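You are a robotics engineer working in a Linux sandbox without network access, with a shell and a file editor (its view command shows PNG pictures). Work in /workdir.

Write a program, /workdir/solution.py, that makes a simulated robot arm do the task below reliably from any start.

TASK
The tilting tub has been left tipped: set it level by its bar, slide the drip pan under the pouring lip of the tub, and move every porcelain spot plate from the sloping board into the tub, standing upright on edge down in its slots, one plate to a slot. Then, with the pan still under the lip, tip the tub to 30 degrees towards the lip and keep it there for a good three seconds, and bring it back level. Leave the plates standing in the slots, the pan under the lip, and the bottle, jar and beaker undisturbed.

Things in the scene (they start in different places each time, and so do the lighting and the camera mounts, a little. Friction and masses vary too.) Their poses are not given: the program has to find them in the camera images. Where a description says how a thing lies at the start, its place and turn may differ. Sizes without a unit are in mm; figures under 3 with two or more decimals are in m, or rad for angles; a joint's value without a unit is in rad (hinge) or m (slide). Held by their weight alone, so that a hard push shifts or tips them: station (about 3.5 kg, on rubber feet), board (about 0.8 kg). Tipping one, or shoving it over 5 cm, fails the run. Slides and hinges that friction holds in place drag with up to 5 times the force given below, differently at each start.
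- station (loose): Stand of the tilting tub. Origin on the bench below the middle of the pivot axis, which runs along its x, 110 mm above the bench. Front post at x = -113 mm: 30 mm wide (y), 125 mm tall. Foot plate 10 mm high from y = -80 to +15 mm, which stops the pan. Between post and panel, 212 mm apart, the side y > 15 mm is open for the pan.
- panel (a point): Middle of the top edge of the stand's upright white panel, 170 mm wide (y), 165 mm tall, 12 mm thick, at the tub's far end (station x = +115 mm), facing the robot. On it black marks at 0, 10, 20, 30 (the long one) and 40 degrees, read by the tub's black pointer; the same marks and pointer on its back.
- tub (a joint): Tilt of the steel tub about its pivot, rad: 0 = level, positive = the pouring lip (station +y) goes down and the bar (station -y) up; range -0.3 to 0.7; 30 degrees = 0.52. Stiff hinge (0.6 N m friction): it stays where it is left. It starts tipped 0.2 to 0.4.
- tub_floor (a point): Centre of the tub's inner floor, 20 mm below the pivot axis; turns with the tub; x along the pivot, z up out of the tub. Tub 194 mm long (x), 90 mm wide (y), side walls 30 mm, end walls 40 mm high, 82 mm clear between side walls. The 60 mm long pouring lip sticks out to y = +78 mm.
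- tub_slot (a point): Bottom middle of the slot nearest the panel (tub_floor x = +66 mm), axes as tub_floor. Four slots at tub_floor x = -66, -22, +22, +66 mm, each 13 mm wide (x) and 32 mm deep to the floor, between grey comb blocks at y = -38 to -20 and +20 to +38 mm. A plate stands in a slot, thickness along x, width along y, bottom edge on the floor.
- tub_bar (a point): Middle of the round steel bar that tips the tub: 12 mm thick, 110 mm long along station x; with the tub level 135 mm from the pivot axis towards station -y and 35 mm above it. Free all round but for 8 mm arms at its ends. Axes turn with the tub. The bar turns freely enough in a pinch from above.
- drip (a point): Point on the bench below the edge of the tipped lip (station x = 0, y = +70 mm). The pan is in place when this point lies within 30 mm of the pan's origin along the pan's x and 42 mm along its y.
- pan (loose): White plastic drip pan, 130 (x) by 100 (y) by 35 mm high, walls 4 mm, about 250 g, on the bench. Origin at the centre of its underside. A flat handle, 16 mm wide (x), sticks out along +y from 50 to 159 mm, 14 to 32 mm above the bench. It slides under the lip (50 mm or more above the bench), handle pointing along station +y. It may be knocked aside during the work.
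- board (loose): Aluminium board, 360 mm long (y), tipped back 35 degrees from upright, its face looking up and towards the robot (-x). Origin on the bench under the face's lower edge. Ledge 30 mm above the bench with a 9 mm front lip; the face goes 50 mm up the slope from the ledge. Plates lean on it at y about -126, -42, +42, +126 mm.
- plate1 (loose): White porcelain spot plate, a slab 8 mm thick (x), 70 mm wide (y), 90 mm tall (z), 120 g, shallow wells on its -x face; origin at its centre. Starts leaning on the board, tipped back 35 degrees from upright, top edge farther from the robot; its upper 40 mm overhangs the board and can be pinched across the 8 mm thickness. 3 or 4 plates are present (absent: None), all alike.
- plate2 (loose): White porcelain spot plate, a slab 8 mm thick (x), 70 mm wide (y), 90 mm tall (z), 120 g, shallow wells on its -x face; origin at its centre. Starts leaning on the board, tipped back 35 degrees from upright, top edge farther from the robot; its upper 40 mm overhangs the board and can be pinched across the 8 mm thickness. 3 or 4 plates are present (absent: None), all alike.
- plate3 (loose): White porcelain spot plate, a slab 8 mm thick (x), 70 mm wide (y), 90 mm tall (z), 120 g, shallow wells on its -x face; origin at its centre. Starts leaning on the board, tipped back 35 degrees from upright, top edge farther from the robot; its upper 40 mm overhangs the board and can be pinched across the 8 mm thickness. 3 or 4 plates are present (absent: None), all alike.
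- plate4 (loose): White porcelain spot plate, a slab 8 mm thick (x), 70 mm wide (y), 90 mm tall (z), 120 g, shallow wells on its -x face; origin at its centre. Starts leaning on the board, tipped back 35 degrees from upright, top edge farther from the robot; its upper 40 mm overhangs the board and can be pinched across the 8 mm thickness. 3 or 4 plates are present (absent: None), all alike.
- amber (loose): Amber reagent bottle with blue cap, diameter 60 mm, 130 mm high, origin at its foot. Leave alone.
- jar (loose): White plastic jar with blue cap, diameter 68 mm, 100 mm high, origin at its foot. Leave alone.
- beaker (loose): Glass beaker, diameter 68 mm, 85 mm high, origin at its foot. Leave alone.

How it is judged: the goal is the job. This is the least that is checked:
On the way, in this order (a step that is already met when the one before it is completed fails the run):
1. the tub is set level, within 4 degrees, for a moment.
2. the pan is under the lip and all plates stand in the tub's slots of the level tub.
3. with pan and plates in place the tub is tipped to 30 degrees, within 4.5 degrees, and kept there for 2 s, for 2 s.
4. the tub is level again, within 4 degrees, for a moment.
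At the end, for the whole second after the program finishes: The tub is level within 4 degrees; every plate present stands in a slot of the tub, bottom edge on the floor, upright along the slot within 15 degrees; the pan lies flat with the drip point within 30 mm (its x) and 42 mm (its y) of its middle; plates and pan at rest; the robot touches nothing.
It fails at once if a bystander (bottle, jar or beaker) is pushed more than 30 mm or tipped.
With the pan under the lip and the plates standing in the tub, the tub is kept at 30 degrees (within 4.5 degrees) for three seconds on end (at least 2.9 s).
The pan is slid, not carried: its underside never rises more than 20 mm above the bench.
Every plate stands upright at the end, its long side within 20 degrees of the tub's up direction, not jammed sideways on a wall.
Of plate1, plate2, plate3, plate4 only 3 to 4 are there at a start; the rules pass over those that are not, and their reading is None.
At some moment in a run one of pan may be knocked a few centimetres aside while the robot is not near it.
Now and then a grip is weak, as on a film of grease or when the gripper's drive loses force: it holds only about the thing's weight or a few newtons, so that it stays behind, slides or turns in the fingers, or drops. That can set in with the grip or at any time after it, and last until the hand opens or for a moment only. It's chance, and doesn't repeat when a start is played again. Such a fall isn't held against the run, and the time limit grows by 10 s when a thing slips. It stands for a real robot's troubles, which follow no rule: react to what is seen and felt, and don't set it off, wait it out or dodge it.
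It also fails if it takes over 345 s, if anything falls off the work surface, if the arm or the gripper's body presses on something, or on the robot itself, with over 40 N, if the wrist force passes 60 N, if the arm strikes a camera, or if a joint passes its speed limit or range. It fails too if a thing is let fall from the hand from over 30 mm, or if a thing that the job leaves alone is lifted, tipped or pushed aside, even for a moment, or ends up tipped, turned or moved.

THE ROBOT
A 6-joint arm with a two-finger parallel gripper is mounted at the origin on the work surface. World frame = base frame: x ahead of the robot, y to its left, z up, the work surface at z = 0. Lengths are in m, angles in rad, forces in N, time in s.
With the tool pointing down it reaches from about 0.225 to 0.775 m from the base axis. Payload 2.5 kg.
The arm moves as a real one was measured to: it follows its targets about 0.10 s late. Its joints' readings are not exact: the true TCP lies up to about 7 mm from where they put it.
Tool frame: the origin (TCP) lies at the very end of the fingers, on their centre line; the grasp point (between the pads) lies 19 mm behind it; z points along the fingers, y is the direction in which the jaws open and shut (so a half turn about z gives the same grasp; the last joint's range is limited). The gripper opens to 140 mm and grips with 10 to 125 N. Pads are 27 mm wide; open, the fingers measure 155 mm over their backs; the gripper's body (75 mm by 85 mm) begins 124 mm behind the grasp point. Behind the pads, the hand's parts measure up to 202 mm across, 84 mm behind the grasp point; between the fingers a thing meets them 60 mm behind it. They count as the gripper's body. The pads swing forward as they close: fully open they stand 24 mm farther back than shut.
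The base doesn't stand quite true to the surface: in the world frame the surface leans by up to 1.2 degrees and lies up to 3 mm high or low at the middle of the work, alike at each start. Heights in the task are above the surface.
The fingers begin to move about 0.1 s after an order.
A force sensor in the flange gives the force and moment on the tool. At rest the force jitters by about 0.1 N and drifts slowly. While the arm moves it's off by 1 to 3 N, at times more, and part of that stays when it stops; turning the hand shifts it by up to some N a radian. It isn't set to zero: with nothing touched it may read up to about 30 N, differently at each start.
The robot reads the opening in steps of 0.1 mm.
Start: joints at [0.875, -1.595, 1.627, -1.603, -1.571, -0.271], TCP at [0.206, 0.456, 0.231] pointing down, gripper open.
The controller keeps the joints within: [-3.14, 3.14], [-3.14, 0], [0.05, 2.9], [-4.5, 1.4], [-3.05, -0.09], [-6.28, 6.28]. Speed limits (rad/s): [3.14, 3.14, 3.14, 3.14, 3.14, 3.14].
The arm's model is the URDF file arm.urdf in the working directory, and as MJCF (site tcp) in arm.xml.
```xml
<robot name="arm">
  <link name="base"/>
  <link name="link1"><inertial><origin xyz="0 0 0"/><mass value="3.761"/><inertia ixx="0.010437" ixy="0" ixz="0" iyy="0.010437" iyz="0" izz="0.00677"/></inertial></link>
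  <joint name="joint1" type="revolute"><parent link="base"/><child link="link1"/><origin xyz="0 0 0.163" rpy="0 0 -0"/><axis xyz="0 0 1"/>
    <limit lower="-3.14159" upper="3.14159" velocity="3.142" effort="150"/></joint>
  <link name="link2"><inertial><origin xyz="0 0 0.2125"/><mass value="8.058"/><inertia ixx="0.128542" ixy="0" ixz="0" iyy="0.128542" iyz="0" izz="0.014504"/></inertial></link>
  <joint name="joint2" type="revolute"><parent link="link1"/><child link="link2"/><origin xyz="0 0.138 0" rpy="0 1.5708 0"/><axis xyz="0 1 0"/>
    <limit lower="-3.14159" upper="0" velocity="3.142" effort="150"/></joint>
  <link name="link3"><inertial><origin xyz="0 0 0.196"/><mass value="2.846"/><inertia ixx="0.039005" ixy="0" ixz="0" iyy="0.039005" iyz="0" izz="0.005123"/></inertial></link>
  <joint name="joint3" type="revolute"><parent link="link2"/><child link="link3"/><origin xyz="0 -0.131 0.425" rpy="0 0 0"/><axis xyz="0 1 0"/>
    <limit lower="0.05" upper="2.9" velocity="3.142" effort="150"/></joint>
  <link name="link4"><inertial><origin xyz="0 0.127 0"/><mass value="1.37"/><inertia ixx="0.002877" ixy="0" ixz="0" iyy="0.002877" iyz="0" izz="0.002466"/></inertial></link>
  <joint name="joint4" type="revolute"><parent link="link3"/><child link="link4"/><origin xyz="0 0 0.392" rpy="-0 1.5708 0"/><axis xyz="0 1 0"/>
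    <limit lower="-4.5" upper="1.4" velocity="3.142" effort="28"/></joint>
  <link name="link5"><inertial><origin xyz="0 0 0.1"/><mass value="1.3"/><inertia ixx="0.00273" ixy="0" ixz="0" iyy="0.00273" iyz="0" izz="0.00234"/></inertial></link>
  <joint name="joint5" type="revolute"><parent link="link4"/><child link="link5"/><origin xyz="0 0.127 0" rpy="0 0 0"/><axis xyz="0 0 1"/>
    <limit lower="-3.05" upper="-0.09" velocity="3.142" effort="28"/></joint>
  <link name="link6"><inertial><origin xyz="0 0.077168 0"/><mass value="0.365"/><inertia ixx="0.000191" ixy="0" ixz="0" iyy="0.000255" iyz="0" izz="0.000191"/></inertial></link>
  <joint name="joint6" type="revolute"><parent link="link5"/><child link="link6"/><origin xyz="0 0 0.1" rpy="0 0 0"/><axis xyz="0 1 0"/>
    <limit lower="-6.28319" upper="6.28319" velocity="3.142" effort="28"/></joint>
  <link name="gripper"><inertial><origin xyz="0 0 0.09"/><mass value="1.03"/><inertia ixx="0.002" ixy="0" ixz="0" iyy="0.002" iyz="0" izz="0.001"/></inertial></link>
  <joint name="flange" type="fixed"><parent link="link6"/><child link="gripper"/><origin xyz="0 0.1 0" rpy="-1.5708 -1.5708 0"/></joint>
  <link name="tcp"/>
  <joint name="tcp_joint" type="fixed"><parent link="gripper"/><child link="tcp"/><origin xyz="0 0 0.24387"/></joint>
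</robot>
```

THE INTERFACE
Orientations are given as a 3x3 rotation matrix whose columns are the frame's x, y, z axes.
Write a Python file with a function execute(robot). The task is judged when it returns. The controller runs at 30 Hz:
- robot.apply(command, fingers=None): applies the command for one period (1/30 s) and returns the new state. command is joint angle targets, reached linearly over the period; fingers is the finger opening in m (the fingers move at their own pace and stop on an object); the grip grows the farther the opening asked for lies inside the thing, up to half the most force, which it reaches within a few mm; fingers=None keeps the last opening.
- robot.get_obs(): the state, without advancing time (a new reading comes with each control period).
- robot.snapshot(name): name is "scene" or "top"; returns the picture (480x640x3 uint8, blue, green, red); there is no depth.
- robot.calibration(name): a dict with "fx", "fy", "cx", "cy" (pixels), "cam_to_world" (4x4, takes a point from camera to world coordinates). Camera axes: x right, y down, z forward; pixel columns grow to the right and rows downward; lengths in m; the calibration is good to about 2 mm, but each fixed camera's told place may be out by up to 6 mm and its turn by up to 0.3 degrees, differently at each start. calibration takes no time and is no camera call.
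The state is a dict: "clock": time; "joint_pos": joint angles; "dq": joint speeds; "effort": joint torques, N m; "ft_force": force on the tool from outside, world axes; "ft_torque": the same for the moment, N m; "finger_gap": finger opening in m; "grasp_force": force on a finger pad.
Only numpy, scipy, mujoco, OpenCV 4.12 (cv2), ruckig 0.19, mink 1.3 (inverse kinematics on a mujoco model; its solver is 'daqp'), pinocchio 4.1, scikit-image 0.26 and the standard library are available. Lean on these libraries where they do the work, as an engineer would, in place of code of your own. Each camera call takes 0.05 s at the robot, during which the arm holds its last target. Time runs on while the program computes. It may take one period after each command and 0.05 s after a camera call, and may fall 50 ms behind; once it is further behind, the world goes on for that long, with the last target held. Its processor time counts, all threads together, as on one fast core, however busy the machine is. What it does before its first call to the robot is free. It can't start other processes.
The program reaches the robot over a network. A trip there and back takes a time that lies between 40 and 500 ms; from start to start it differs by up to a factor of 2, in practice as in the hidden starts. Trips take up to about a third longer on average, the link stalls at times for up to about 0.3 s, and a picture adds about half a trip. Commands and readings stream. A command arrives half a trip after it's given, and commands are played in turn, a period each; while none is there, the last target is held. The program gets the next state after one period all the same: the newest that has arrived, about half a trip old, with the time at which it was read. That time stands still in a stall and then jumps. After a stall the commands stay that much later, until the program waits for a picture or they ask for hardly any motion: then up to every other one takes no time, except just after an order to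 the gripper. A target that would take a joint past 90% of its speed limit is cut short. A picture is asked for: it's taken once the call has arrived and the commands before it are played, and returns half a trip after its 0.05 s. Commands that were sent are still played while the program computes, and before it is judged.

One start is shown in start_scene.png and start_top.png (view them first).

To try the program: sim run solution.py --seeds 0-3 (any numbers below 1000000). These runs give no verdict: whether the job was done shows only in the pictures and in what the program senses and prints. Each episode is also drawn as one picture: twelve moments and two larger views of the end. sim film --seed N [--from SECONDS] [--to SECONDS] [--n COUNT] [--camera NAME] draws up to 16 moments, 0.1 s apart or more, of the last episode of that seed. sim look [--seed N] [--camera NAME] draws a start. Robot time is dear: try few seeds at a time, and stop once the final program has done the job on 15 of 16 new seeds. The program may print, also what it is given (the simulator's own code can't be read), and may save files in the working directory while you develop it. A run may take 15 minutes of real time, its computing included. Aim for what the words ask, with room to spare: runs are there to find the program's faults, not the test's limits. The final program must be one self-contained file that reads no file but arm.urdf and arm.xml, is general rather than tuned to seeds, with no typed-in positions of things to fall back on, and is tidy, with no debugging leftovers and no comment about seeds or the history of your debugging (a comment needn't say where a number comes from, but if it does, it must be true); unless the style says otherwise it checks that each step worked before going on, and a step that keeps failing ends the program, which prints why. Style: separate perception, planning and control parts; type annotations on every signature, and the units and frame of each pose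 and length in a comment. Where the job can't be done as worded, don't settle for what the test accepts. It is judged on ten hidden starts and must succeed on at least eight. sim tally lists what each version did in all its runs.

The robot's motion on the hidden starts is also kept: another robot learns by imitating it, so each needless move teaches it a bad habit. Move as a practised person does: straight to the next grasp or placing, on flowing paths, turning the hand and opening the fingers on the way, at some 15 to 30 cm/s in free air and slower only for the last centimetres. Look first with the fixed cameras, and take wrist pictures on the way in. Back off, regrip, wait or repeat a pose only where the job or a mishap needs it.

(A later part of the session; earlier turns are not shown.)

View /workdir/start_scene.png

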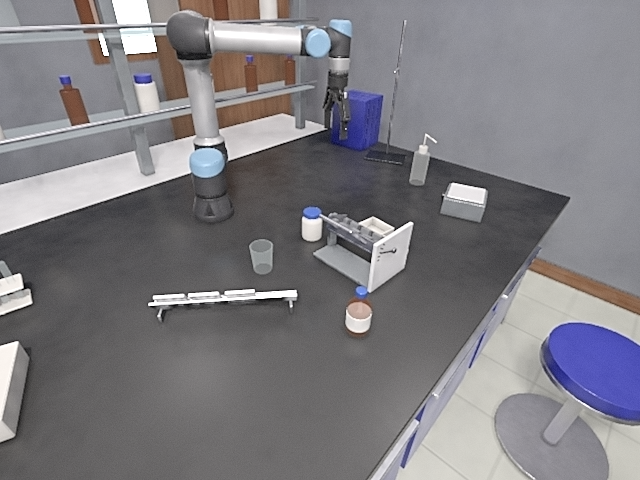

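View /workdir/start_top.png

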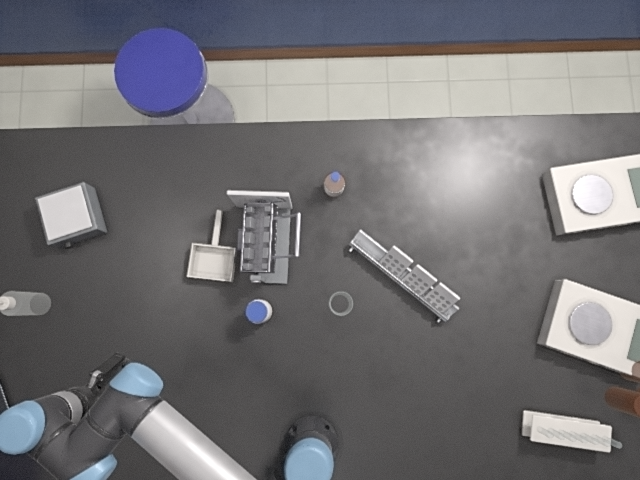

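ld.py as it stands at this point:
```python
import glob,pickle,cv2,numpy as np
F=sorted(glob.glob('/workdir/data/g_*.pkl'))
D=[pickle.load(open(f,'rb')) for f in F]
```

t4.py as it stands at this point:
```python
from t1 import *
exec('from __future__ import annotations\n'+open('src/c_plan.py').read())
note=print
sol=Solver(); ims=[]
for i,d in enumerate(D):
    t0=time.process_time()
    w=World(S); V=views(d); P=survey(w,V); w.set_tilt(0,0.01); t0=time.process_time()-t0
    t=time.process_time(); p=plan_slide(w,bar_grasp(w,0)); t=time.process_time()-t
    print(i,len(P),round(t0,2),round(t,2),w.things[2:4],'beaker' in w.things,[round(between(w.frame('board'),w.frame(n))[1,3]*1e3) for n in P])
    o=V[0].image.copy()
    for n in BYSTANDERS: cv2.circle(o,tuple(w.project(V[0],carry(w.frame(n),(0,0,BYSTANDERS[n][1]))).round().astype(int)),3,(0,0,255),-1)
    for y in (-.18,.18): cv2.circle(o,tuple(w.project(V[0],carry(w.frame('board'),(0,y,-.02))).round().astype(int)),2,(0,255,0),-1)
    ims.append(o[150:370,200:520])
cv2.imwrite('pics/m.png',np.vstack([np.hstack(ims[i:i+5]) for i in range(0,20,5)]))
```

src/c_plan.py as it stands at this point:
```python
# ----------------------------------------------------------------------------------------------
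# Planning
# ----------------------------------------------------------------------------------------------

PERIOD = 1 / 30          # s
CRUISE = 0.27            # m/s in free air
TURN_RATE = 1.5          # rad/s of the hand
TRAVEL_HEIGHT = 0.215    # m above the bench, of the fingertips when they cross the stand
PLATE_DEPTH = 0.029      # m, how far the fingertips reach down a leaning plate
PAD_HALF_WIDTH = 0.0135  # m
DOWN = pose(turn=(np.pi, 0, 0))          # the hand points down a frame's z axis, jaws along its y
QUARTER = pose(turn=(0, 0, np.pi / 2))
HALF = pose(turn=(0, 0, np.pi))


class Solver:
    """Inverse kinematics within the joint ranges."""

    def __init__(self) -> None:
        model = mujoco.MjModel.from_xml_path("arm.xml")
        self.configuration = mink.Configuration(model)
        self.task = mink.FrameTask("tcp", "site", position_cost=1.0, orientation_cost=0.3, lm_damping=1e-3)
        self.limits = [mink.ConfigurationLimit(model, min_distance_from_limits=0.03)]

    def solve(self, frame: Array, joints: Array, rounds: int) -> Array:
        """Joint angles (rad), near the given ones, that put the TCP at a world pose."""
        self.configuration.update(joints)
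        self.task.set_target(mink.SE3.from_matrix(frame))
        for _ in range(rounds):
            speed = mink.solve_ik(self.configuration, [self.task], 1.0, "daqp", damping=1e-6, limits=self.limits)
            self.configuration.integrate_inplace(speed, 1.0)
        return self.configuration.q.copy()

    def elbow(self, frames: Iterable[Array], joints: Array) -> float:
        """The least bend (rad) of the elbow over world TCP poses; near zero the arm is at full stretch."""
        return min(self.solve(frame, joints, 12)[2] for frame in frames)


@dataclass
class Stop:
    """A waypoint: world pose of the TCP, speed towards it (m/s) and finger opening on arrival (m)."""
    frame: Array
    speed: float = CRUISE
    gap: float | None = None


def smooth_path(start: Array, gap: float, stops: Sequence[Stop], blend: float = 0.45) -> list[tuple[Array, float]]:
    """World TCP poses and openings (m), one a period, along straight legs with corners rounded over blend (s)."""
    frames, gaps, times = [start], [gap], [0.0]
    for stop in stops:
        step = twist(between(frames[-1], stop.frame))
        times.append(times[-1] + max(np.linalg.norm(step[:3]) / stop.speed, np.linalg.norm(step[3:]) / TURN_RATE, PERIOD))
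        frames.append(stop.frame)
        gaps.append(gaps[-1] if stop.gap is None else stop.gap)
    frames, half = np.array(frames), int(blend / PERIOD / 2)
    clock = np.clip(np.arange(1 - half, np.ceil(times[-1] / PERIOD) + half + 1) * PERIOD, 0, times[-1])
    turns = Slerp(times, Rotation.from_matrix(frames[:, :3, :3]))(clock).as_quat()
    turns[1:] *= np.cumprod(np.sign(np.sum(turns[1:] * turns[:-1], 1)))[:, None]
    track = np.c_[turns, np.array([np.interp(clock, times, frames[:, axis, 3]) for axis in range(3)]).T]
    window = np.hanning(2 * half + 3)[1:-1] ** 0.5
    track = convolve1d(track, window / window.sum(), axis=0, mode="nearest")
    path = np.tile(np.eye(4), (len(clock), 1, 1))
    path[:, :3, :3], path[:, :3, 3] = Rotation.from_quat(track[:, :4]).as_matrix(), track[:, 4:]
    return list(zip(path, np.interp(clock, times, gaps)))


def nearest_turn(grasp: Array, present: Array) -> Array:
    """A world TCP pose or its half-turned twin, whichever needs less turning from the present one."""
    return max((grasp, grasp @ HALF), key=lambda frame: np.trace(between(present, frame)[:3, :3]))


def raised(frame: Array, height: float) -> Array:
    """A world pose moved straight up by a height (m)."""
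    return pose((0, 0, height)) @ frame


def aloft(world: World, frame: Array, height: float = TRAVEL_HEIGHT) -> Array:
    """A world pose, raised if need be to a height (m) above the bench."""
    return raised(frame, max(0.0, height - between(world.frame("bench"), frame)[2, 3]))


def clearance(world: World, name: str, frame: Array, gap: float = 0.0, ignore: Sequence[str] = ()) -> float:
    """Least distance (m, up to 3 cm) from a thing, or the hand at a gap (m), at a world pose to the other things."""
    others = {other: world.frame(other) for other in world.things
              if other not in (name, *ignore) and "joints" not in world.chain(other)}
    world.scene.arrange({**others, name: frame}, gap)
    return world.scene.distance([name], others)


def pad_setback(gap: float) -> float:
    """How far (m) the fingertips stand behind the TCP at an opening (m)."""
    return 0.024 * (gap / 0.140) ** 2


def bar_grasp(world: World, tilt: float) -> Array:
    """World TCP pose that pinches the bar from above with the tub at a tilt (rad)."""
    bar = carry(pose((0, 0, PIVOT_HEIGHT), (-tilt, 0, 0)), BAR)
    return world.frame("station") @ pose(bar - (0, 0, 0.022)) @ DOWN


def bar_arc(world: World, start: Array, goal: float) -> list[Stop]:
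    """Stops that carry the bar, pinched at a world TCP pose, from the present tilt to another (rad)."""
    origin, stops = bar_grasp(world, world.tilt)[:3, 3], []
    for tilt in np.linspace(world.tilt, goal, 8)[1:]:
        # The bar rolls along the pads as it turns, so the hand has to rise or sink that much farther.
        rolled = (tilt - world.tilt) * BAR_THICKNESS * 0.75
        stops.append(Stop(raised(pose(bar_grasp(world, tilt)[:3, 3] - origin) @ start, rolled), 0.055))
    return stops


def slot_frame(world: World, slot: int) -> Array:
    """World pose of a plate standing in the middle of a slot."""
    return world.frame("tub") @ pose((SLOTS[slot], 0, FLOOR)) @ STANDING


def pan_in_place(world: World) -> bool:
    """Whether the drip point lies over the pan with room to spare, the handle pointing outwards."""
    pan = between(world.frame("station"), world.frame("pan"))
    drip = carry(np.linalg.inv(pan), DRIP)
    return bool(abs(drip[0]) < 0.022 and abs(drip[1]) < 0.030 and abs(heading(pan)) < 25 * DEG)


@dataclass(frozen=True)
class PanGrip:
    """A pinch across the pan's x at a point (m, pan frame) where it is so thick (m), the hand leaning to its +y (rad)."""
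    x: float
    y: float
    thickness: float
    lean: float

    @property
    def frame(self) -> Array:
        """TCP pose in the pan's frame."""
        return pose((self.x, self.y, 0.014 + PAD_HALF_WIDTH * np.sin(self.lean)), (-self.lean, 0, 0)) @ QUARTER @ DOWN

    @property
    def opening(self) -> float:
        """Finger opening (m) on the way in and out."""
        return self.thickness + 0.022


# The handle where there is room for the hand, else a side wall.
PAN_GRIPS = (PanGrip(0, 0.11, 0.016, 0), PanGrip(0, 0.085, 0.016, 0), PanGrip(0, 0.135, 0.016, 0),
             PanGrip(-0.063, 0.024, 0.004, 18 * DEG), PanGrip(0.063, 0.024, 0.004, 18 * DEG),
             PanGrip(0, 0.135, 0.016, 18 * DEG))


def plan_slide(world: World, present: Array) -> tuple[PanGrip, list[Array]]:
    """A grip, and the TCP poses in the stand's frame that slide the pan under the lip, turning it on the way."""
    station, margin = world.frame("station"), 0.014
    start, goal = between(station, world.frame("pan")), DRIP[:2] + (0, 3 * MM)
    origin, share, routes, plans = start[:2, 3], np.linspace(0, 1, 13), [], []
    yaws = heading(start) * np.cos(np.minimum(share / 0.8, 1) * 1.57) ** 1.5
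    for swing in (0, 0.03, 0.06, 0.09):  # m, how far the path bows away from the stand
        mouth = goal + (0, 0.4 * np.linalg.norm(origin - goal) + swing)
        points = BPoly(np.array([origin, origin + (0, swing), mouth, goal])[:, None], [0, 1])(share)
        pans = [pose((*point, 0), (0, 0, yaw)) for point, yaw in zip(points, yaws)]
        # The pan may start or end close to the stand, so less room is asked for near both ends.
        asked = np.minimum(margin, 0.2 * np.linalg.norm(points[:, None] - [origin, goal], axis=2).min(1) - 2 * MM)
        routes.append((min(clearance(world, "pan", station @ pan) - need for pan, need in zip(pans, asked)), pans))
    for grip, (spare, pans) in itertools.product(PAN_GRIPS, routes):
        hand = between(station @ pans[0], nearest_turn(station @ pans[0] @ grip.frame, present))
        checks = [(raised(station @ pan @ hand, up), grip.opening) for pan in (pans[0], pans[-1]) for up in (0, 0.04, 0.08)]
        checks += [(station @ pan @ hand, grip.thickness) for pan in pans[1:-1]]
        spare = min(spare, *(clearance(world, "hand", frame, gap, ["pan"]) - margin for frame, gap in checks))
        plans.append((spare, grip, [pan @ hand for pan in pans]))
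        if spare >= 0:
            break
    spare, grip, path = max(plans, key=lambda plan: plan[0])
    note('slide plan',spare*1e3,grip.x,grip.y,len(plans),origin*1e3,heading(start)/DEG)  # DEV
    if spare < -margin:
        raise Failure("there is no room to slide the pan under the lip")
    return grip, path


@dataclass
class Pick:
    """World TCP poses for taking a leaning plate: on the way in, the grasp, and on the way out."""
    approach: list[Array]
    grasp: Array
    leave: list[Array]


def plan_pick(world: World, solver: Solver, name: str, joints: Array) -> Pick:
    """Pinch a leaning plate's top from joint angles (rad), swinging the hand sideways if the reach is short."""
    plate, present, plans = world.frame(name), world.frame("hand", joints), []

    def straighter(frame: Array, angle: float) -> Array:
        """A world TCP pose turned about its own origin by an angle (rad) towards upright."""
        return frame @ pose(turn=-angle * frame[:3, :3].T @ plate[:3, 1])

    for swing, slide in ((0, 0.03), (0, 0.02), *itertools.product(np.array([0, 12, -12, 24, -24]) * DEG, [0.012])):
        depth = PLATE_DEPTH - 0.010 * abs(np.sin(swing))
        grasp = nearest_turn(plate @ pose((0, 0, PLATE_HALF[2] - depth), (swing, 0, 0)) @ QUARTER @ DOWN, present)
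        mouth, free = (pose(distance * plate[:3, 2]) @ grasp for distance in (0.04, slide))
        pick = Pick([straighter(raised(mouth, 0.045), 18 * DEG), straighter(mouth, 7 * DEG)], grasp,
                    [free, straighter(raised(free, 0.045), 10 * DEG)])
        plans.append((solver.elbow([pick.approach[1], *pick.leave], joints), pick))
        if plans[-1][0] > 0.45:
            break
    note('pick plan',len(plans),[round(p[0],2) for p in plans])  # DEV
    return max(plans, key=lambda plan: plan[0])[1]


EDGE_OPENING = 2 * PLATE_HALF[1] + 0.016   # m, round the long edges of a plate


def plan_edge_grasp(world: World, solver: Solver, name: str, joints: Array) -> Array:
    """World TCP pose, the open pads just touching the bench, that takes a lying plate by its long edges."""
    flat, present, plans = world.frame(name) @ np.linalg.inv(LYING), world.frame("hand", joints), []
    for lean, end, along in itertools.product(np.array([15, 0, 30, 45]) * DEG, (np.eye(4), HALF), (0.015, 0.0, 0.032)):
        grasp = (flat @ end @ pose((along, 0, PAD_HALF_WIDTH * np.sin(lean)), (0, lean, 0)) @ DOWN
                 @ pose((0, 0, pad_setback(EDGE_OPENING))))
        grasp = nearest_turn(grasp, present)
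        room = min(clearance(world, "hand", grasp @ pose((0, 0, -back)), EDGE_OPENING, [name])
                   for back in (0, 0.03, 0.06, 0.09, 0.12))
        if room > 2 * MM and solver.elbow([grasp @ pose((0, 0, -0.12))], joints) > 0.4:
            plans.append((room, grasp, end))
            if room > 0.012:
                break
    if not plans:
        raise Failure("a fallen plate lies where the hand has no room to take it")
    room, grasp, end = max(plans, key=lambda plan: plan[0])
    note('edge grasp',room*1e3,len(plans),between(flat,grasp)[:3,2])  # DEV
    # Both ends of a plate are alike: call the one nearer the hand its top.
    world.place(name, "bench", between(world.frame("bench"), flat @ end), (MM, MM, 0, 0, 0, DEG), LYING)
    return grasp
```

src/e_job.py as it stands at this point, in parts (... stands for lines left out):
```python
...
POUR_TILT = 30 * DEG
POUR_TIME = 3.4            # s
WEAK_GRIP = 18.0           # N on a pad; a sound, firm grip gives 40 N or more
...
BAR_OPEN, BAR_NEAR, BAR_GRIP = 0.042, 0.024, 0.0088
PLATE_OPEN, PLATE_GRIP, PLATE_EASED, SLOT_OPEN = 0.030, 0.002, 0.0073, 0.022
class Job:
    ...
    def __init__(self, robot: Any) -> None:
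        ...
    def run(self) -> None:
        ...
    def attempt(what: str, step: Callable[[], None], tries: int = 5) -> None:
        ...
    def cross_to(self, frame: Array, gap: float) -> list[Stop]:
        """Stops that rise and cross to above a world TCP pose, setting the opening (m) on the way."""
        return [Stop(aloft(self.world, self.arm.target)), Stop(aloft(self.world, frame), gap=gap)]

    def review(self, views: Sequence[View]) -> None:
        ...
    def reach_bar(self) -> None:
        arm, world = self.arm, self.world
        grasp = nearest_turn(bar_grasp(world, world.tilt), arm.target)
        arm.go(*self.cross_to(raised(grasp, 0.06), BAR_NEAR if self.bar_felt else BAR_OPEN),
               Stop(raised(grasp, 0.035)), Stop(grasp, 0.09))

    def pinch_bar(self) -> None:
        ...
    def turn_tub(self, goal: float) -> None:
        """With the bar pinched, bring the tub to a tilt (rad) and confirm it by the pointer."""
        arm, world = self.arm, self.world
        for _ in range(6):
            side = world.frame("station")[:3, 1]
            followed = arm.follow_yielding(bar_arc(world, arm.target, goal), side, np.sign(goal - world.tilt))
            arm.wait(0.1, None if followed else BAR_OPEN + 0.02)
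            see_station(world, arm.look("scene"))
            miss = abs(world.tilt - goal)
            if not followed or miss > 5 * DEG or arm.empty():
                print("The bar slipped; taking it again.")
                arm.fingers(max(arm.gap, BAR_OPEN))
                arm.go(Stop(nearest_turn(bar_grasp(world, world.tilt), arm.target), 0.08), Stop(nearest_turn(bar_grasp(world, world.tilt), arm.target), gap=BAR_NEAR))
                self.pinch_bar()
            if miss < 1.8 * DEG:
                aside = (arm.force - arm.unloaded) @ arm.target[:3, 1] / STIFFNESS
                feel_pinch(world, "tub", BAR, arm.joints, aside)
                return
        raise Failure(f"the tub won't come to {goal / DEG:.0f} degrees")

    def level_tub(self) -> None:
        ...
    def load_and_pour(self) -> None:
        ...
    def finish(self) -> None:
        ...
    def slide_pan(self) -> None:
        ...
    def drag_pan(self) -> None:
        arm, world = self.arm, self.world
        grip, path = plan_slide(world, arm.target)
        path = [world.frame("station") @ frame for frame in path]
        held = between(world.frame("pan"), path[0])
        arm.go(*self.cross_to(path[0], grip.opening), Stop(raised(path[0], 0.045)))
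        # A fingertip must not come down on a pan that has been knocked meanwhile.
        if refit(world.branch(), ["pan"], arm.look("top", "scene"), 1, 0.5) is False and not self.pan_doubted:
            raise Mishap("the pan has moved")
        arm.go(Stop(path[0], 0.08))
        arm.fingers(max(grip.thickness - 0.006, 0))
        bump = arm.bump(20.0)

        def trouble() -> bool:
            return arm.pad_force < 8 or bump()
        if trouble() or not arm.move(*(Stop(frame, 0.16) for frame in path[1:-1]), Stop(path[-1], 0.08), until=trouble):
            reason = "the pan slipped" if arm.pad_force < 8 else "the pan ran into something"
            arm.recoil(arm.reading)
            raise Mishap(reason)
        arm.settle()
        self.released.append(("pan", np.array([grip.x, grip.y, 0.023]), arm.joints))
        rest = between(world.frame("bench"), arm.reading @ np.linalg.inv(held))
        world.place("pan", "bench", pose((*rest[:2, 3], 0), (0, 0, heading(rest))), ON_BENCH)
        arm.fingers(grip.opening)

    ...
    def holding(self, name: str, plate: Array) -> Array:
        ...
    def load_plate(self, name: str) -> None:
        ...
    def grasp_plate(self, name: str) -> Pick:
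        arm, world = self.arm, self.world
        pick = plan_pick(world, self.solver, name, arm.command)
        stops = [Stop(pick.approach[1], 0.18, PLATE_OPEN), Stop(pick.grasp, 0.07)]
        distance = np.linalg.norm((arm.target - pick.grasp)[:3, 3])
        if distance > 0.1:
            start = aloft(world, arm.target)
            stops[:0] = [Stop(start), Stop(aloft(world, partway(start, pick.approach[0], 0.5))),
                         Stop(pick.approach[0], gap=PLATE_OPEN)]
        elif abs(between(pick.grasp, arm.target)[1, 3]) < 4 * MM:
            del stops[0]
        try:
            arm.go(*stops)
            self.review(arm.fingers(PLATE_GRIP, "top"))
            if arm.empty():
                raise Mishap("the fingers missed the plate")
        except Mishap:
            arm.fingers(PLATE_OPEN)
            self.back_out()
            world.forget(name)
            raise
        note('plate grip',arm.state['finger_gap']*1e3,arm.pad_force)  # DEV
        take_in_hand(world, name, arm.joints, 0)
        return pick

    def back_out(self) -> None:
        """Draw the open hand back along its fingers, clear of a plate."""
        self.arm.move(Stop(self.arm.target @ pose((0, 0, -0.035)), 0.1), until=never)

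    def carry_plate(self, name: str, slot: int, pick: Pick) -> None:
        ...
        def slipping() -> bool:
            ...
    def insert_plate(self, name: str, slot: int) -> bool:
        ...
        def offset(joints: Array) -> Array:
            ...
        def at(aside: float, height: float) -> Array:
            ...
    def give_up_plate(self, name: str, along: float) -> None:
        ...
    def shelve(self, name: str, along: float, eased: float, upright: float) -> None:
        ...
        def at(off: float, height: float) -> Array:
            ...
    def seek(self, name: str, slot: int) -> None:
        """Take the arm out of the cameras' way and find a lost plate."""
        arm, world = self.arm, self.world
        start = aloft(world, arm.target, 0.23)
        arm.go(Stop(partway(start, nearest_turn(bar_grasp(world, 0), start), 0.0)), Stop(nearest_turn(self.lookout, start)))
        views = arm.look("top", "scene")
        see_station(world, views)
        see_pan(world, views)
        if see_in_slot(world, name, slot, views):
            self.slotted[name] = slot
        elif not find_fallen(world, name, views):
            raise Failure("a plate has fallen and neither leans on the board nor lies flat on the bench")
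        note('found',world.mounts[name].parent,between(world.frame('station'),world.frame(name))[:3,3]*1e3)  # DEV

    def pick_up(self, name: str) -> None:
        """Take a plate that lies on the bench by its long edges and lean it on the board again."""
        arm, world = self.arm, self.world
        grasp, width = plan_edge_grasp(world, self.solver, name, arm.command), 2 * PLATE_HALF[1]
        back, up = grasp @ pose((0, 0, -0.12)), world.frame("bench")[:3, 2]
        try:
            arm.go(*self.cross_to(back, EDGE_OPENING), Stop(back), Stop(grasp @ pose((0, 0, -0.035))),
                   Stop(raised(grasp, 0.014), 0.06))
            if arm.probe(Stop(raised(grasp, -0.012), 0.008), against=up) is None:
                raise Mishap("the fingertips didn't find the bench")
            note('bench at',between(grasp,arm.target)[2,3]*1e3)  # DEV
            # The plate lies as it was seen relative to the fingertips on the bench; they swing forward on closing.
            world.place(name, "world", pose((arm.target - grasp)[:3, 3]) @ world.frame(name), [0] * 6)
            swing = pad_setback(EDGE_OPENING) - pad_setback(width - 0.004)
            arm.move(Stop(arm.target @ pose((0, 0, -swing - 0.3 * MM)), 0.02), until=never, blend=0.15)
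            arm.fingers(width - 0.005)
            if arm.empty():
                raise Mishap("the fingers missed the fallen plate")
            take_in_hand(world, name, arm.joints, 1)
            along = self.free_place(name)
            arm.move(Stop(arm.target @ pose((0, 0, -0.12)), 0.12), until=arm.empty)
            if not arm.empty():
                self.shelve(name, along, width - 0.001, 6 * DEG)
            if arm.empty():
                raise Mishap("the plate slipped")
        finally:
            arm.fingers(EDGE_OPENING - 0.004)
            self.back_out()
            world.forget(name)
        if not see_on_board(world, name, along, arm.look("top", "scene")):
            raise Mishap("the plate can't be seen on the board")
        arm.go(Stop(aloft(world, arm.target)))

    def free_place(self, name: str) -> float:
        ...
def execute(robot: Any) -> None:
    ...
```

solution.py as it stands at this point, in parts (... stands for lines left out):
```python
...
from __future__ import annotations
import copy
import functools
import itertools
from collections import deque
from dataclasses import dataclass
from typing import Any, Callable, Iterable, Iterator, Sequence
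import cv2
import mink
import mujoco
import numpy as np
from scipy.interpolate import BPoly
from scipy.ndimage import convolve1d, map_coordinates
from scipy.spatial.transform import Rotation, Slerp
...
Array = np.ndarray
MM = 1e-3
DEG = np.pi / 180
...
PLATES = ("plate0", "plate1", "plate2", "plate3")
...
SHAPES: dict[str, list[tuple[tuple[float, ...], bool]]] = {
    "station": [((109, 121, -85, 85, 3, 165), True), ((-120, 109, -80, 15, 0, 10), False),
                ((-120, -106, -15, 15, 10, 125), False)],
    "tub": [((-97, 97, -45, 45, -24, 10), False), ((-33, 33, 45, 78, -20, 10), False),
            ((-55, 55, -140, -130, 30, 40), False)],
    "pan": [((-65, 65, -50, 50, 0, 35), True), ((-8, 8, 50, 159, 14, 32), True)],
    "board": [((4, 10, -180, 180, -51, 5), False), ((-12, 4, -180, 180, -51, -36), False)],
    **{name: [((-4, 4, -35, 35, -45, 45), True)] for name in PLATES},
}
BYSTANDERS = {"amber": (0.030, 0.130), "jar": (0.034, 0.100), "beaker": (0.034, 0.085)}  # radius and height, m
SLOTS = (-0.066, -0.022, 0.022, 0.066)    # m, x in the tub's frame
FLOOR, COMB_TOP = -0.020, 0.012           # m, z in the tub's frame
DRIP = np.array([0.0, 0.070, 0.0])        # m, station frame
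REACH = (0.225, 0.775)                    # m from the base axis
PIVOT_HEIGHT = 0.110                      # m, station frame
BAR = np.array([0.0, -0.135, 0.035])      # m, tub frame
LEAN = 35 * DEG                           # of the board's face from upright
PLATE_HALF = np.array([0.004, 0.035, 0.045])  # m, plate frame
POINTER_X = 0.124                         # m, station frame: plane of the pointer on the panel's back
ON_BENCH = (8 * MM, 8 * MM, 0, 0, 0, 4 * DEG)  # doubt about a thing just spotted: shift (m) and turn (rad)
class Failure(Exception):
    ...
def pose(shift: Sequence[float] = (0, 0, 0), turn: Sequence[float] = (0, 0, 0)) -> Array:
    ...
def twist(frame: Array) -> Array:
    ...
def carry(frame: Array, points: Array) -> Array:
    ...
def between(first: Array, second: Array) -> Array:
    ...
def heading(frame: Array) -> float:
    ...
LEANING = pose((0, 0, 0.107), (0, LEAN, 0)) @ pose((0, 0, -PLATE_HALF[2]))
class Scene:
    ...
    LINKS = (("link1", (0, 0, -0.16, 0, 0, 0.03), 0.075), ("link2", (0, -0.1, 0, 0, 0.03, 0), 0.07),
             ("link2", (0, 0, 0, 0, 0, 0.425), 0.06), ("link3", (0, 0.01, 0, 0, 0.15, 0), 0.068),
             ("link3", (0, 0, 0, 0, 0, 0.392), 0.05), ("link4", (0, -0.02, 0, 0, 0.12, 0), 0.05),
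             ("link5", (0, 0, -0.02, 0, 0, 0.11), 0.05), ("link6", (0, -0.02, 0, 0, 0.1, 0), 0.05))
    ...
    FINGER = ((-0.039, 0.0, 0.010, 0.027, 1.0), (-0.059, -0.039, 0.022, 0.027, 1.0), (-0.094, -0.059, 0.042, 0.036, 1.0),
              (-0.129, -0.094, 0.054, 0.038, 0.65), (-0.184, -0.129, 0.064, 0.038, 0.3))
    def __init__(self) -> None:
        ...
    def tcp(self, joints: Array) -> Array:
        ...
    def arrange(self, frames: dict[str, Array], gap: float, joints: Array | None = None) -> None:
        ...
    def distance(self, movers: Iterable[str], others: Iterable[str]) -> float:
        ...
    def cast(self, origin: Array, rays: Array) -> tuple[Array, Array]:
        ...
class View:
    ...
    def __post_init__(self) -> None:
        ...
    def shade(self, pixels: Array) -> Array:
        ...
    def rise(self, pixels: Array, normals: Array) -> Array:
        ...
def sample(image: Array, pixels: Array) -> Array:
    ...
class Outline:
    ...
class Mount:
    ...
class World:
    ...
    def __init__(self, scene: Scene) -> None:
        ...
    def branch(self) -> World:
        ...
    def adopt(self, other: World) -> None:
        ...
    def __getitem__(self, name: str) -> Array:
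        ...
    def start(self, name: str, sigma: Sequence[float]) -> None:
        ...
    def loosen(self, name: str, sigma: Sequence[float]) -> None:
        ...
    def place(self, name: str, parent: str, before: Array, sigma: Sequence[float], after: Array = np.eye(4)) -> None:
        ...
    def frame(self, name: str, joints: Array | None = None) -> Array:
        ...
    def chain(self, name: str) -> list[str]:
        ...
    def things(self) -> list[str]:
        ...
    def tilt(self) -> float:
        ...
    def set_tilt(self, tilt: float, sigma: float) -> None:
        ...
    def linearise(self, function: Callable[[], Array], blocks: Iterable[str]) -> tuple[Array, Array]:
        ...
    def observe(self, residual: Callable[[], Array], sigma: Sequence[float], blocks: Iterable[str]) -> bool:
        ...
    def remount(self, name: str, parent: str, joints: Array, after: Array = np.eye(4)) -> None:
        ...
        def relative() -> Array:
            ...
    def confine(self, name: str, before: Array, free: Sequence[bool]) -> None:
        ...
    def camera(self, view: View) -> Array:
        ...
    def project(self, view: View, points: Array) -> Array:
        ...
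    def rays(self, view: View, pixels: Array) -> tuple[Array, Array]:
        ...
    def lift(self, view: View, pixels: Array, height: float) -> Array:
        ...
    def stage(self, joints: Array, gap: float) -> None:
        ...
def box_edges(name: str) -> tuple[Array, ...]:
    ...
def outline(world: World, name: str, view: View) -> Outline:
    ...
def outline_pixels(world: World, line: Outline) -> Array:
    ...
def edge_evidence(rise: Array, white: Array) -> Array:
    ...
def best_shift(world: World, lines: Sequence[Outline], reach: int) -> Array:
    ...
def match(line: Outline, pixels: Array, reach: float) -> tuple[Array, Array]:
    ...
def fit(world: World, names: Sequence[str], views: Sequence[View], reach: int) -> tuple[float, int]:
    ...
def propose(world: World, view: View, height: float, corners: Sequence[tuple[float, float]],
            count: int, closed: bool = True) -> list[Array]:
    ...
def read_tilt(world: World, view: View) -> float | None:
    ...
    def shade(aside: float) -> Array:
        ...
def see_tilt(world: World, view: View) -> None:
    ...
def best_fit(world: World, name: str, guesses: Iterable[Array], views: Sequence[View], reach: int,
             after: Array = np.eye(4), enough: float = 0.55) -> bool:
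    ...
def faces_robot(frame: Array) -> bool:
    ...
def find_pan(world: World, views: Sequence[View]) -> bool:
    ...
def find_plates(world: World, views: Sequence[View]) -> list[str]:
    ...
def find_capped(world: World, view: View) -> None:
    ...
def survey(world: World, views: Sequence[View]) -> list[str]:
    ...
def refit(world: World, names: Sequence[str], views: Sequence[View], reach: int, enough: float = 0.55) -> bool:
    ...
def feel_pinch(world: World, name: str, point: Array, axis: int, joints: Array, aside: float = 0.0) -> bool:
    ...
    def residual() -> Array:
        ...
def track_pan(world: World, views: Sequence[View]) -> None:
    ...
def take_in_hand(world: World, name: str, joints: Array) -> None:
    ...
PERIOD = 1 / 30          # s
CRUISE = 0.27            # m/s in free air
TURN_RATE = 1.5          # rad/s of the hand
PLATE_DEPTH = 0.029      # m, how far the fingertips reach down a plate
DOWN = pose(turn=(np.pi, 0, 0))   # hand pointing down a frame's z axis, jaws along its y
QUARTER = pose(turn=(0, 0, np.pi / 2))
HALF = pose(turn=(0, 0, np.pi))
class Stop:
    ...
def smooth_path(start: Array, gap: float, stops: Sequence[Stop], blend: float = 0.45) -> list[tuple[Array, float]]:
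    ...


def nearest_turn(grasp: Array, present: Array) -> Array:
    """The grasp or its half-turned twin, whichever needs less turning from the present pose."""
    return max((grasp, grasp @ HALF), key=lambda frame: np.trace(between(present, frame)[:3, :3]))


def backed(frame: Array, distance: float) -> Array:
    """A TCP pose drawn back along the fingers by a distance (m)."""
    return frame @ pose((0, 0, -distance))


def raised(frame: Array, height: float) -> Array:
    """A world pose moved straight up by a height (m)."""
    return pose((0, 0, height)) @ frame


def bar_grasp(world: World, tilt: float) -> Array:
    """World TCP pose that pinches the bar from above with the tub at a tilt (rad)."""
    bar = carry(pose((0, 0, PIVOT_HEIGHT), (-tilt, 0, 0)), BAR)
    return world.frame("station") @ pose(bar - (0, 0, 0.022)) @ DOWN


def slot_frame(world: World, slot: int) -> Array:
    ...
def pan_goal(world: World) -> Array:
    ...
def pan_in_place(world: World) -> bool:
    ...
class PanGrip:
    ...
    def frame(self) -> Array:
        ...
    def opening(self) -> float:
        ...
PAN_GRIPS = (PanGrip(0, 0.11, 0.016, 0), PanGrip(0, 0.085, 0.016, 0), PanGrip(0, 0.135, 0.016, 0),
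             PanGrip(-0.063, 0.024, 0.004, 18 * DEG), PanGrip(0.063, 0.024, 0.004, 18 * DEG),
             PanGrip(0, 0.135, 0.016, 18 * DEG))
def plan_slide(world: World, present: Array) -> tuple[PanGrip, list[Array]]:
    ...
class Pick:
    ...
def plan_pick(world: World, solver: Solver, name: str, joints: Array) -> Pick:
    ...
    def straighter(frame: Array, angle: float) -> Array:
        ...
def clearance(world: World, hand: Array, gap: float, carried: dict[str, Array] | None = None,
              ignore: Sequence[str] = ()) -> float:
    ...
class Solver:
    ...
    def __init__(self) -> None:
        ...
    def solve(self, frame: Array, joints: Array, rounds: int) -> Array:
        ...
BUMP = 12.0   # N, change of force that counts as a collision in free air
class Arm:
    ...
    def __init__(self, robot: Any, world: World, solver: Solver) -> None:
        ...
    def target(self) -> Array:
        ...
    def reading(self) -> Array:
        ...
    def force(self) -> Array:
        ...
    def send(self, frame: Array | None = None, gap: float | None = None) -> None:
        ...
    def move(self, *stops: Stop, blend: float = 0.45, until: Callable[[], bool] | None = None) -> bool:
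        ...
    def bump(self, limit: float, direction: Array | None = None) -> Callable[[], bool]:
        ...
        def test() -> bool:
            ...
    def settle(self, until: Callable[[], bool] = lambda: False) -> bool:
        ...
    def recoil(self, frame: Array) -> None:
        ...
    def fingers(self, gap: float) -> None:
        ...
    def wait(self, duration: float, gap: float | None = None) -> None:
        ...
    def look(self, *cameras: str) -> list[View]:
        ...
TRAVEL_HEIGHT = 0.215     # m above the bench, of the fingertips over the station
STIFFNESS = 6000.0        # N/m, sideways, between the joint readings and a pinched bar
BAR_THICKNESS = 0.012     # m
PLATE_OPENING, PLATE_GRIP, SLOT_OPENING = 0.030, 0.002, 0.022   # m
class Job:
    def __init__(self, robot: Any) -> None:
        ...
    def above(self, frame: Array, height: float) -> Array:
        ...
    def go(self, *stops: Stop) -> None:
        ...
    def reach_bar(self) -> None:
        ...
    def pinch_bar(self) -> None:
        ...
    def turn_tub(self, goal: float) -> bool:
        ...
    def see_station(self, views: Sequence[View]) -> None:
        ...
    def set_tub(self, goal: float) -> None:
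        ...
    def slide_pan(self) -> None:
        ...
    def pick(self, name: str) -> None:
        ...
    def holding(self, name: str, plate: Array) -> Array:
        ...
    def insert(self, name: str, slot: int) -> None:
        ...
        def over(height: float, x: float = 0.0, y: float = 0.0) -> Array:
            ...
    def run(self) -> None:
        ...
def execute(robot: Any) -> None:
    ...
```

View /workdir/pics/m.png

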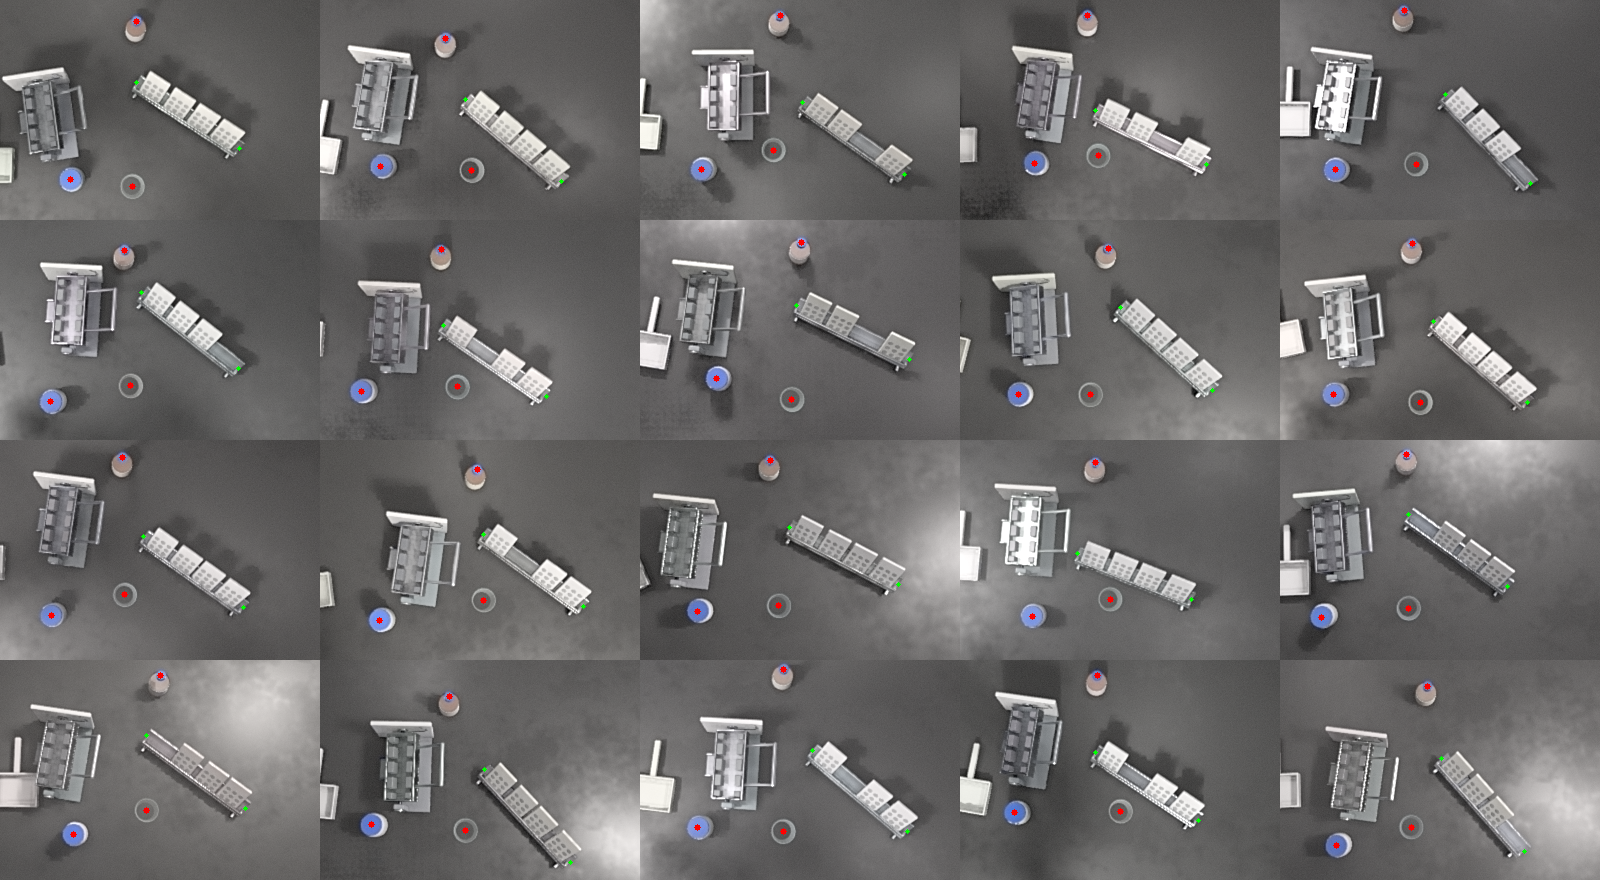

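```bash
cd /workdir; python - <<'E'
s=open('src/c_plan.py').read()
s=s.replace('''def clearance(''','''def backed(frame: Array, distance: float) -> Array:
    """A world TCP pose drawn back along the fingers by a distance (m)."""
    return frame @ pose((0, 0, -distance))


def withdrawn(world: World, frame: Array) -> Array:
    """A world TCP pose at travel height: drawn back along the fingers if they point nearly down, else raised."""
    rise = (aloft(world, frame) - frame)[2, 3]
    return aloft(world, backed(frame, rise) if frame[2, 2] < -0.92 else frame)


def clearance(''')
s=s.replace("(raised(station @ pan @ hand, up), grip.opening) for pan in (pans[0], pans[-1]) for up in (0, 0.04, 0.08)]","(backed(station @ pan @ hand, back), grip.opening) for pan in (pans[0], pans[-1]) for back in (0, 0.04, 0.08)]")
s=s.replace("grasp @ pose((0, 0, -back))","backed(grasp, back)").replace("grasp @ pose((0, 0, -0.12))","backed(grasp, 0.12)")
s=s.replace('''        grasp = (flat @ end @ pose((along, 0, PAD_HALF_WIDTH * np.sin(lean)), (0, lean, 0)) @ DOWN
                 @ pose((0, 0, pad_setback(EDGE_OPENING))))
        grasp = nearest_turn(grasp, present)
''','''        tips = flat @ end @ pose((along, 0, PAD_HALF_WIDTH * np.sin(lean)), (0, lean, 0)) @ DOWN
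        grasp = nearest_turn(backed(tips, -pad_setback(EDGE_OPENING)), present)
''')
open('src/c_plan.py','w').write(s)
s=open('src/e_job.py').read()
s=s.replace("[Stop(aloft(self.world, self.arm.target)), Stop(aloft(self.world, frame), gap=gap)]","[Stop(withdrawn(self.world, self.arm.target)), Stop(withdrawn(self.world, frame), gap=gap)]")
s=s.replace("Stop(raised(path[0], 0.045))","Stop(backed(path[0], 0.045))").replace("start = aloft(world, arm.target)\n","start = withdrawn(world, arm.target)\n")
s=s.replace("self.arm.target @ pose((0, 0, -0.035))","backed(self.arm.target, 0.035)").replace("grasp @ pose((0, 0, -0.12))","backed(grasp, 0.12)").replace("grasp @ pose((0, 0, -0.035))","backed(grasp, 0.035)").replace("arm.target @ pose((0, 0, -0.12))","backed(arm.target, 0.12)").replace("arm.target @ pose((0, 0, -swing - 0.3 * MM))","backed(arm.target, swing + 0.3 * MM)")
s=s.replace('''        start = aloft(world, arm.target, 0.23)
        arm.go(Stop(partway(start, nearest_turn(bar_grasp(world, 0), start), 0.0)), Stop(nearest_turn(self.lookout, start)))
''','''        arm.go(*self.cross_to(nearest_turn(self.lookout, arm.target), PLATE_OPEN))
''')
s=s.replace('''                arm.go(Stop(nearest_turn(bar_grasp(world, world.tilt), arm.target), 0.08), Stop(nearest_turn(bar_grasp(world, world.tilt), arm.target), gap=BAR_NEAR))
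''','''                grasp = nearest_turn(bar_grasp(world, world.tilt), arm.target)
                arm.go(Stop(raised(grasp, max(0.0, (arm.target - grasp)[2, 3])), 0.08), Stop(grasp, 0.08))
''')
open('src/e_job.py','w').write(s)
E
cat > dry.py <<'E'
import sys,time,numpy as np
from ld import D
exec(''.join(open(f'src/{n}.py').read() for n in('a_head','b_perc','c_plan','d_ctrl','e_job')))
note=lambda *a:0
HOOK=lambda *a:False
class R:
    def __init__(s,d): s.d=d; s.o=dict(d['obs']); s.job=None; s.n=0; s.rec=[]
    def get_obs(s): return s.o
    def snapshot(s,n): return s.d[n]
    def calibration(s,n): return s.d[n+'_cal']
    def apply(s,c,fingers):
        sp=np.abs(c-s.o['joint_pos']).max()*30
        s.o=dict(s.o,joint_pos=c.copy(),finger_gap=max(fingers,.0075),grasp_force=50*(fingers<.012),clock=s.o['clock']+1/30); s.n+=1
        w=s.job.world
        if s.n%2==0:
            h=w.frame('hand',c); held=[p for p in PLATES if p in w.mounts and w.mounts[p].parent=='hand']
            s.rec.append((clearance(w,'hand',h,s.o['finger_gap'],s.ign), clearance(w,held[0],w.frame(held[0],c),0,['board']+[p for p in PLATES if p in w.mounts and w.mounts[p].parent=='board']) if held and between(w.frame('station'),h)[1,3]<-.02 else .03, c[2],sp,c[5]))
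        return s.o
for i,d in enumerate(D):
    r=R(d); j=Job(r); r.job=j; j.review=lambda v:0; w=j.world; out=[]
    def rep(): a=np.array(r.rec); r.rec=[]; out.append('%d/%d/%.2f/%.1f'%(a[:,0].min()*1e3,a[:,1].min()*1e3,a[:,2].min(),a[:,3].max())); return a[-1,4]
    r.ign=['tub']; j.reach_bar(); rep(); w.set_tilt(0,.01); j.arm.move(Stop(nearest_turn(bar_grasp(w,0),j.arm.target),gap=.03),until=never); r.rec=[]
    g,p=plan_slide(w,j.arm.target); p=[w.frame('station')@f for f in p]; r.ign=['pan']
    j.arm.go(*j.cross_to(p[0],g.opening)); r.rec=r.rec[8:]; j.arm.go(*[Stop(f) for f in p]); w.place('pan','station',pose((0,.073,0)),[0]*6); rep()
    for k,n in enumerate(j.plates):
        r.ign=[n,'pan','board']+j.plates[k-1:k]; pk=j.grasp_plate(n); j.carry_plate(n,k,pk); rep()
        j.arm.move(Stop(j.holding(n,slot_frame(w,k)),gap=.022),until=never); w.place(n,'tub',pose((SLOTS[k],0,FLOOR)),[0]*6,STANDING); r.rec=[]
    r.ign=['tub',n]; j.reach_bar(); print(i,g.x,out,round(rep(),1),out[-1])
E
export OMP_NUM_THREADS=1 OPENBLAS_NUM_THREADS=1; python dry.py
```

```text
0 0 ['30/30/1.59/0.6', '24/30/1.36/1.5', '30/30/0.57/1.0', '30/30/0.72/0.8', '10/30/0.79/0.7', '10/29/0.81/0.7', '10/30/1.37/1.3'] -0.3 10/30/1.37/1.3
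1 0 ['30/30/1.51/0.6', '21/30/1.36/1.5', '30/30/0.89/0.8', '30/29/1.00/0.7', '10/29/1.05/0.6', '10/30/1.07/0.6', '10/30/1.25/1.3'] -0.1 10/30/1.25/1.3
2 0 ['30/30/1.56/0.6', '30/30/1.19/1.6', '30/30/0.91/0.9', '30/29/0.96/0.7', '10/28/0.94/0.7', '10/30/1.46/1.3'] -0.4 10/30/1.46/1.3
3 0 ['30/30/1.51/0.6', '30/30/1.21/1.6', '28/26/0.97/1.0', '28/30/1.01/0.7', '10/30/0.97/0.6', '10/30/1.39/1.3'] -0.2 10/30/1.39/1.3
4 -0.063 ['30/30/1.54/0.6', '22/30/0.42/1.5', '22/30/0.69/0.8', '28/28/0.83/0.7', '10/30/0.91/0.7', '10/30/1.39/1.3'] -0.1 10/30/1.39/1.3
5 0 ['30/30/1.50/0.6', '30/30/0.97/1.6', '30/30/0.55/1.2', '26/29/0.62/0.9', '10/30/0.73/0.7', '10/30/1.37/1.3'] -0.2 10/30/1.37/1.3
6 0 ['30/30/1.56/0.6', '30/30/0.90/1.5', '27/-57/0.99/1.1', '30/29/1.13/0.7', '10/30/1.14/0.6', '10/30/1.49/1.3'] -0.3 10/30/1.49/1.3
7 -0.063 ['30/30/1.48/0.6', '22/30/0.64/1.5', '22/30/0.58/1.0', '26/30/0.56/0.9', '10/28/0.60/0.9', '9/30/1.25/1.9'] -3.3 9/30/1.25/1.9
8 0 ['30/30/1.49/0.6', '30/30/1.17/1.6', '30/30/0.57/1.1', '30/27/0.64/0.8', '10/30/0.71/0.7', '12/30/0.73/0.7', '12/30/1.32/1.3'] -0.4 12/30/1.32/1.3
9 0 ['30/30/1.49/0.6', '30/30/0.93/1.5', '30/30/0.88/0.8', '29/29/1.00/0.7', '10/30/1.05/0.6', '10/30/1.07/0.6', '10/30/1.29/1.3'] -0.3 10/30/1.29/1.3
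10 0 ['30/30/1.48/0.6', '30/30/1.07/1.6', '30/30/0.89/0.8', '28/29/0.96/0.7', '10/30/0.98/0.6', '10/29/0.96/0.6', '10/30/1.20/1.3'] -0.1 10/30/1.20/1.3
11 0 ['30/30/1.63/0.7', '30/30/1.21/1.7', '30/30/0.69/1.1', '30/30/0.82/0.8', '10/27/0.81/0.7', '10/30/1.61/1.2'] -0.3 10/30/1.61/1.2
12 0 ['30/30/1.57/0.6', '30/30/1.06/1.5', '30/30/0.53/0.9', '28/30/0.53/0.9', '10/30/0.59/0.9', '10/30/0.57/0.9', '10/30/1.29/1.3'] -0.1 10/30/1.29/1.3
13 0 ['30/30/1.51/0.6', '30/30/1.06/1.5', '27/12/1.10/1.0', '28/29/1.14/0.6', '10/28/1.14/0.6', '10/28/1.11/0.6', '10/30/1.23/1.3'] -0.2 10/30/1.23/1.3
14 -0.063 ['30/30/1.52/0.6', '22/30/0.90/1.5', '22/30/0.76/0.9', '30/30/0.85/0.7', '10/28/0.88/0.7', '10/30/1.44/1.3'] -0.3 10/30/1.44/1.3
15 -0.063 ['30/30/1.55/0.6', '22/30/0.73/1.4', '22/30/0.65/0.8', '28/30/0.74/0.7', '10/29/0.76/0.7', '10/30/1.39/1.3'] -0.1 10/30/1.39/1.3
16 0 ['30/30/1.55/0.6', '30/30/1.11/1.6', '30/30/1.00/0.8', '30/28/1.12/0.6', '10/28/1.18/0.6', '10/30/1.22/0.6', '10/30/1.34/1.3'] -0.3 10/30/1.34/1.3
17 0 ['30/30/1.61/0.7', '30/30/1.26/1.5', '30/30/0.64/1.1', '30/27/0.80/0.7', '10/28/0.80/0.7', '10/30/1.51/1.3'] -0.3 10/30/1.51/1.3
18 0 ['30/30/1.46/0.6', '22/30/1.37/1.5', '30/30/0.89/0.9', '28/28/1.02/0.7', '10/28/1.02/0.6', '10/30/1.32/1.3'] -0.1 10/30/1.32/1.3
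19 0 ['30/30/1.63/0.7', '30/30/1.10/1.5', '30/30/0.82/0.9', '30/29/0.96/0.7', '10/30/1.04/0.7', '10/30/1.54/1.3'] -0.2 10/30/1.54/1.3
```

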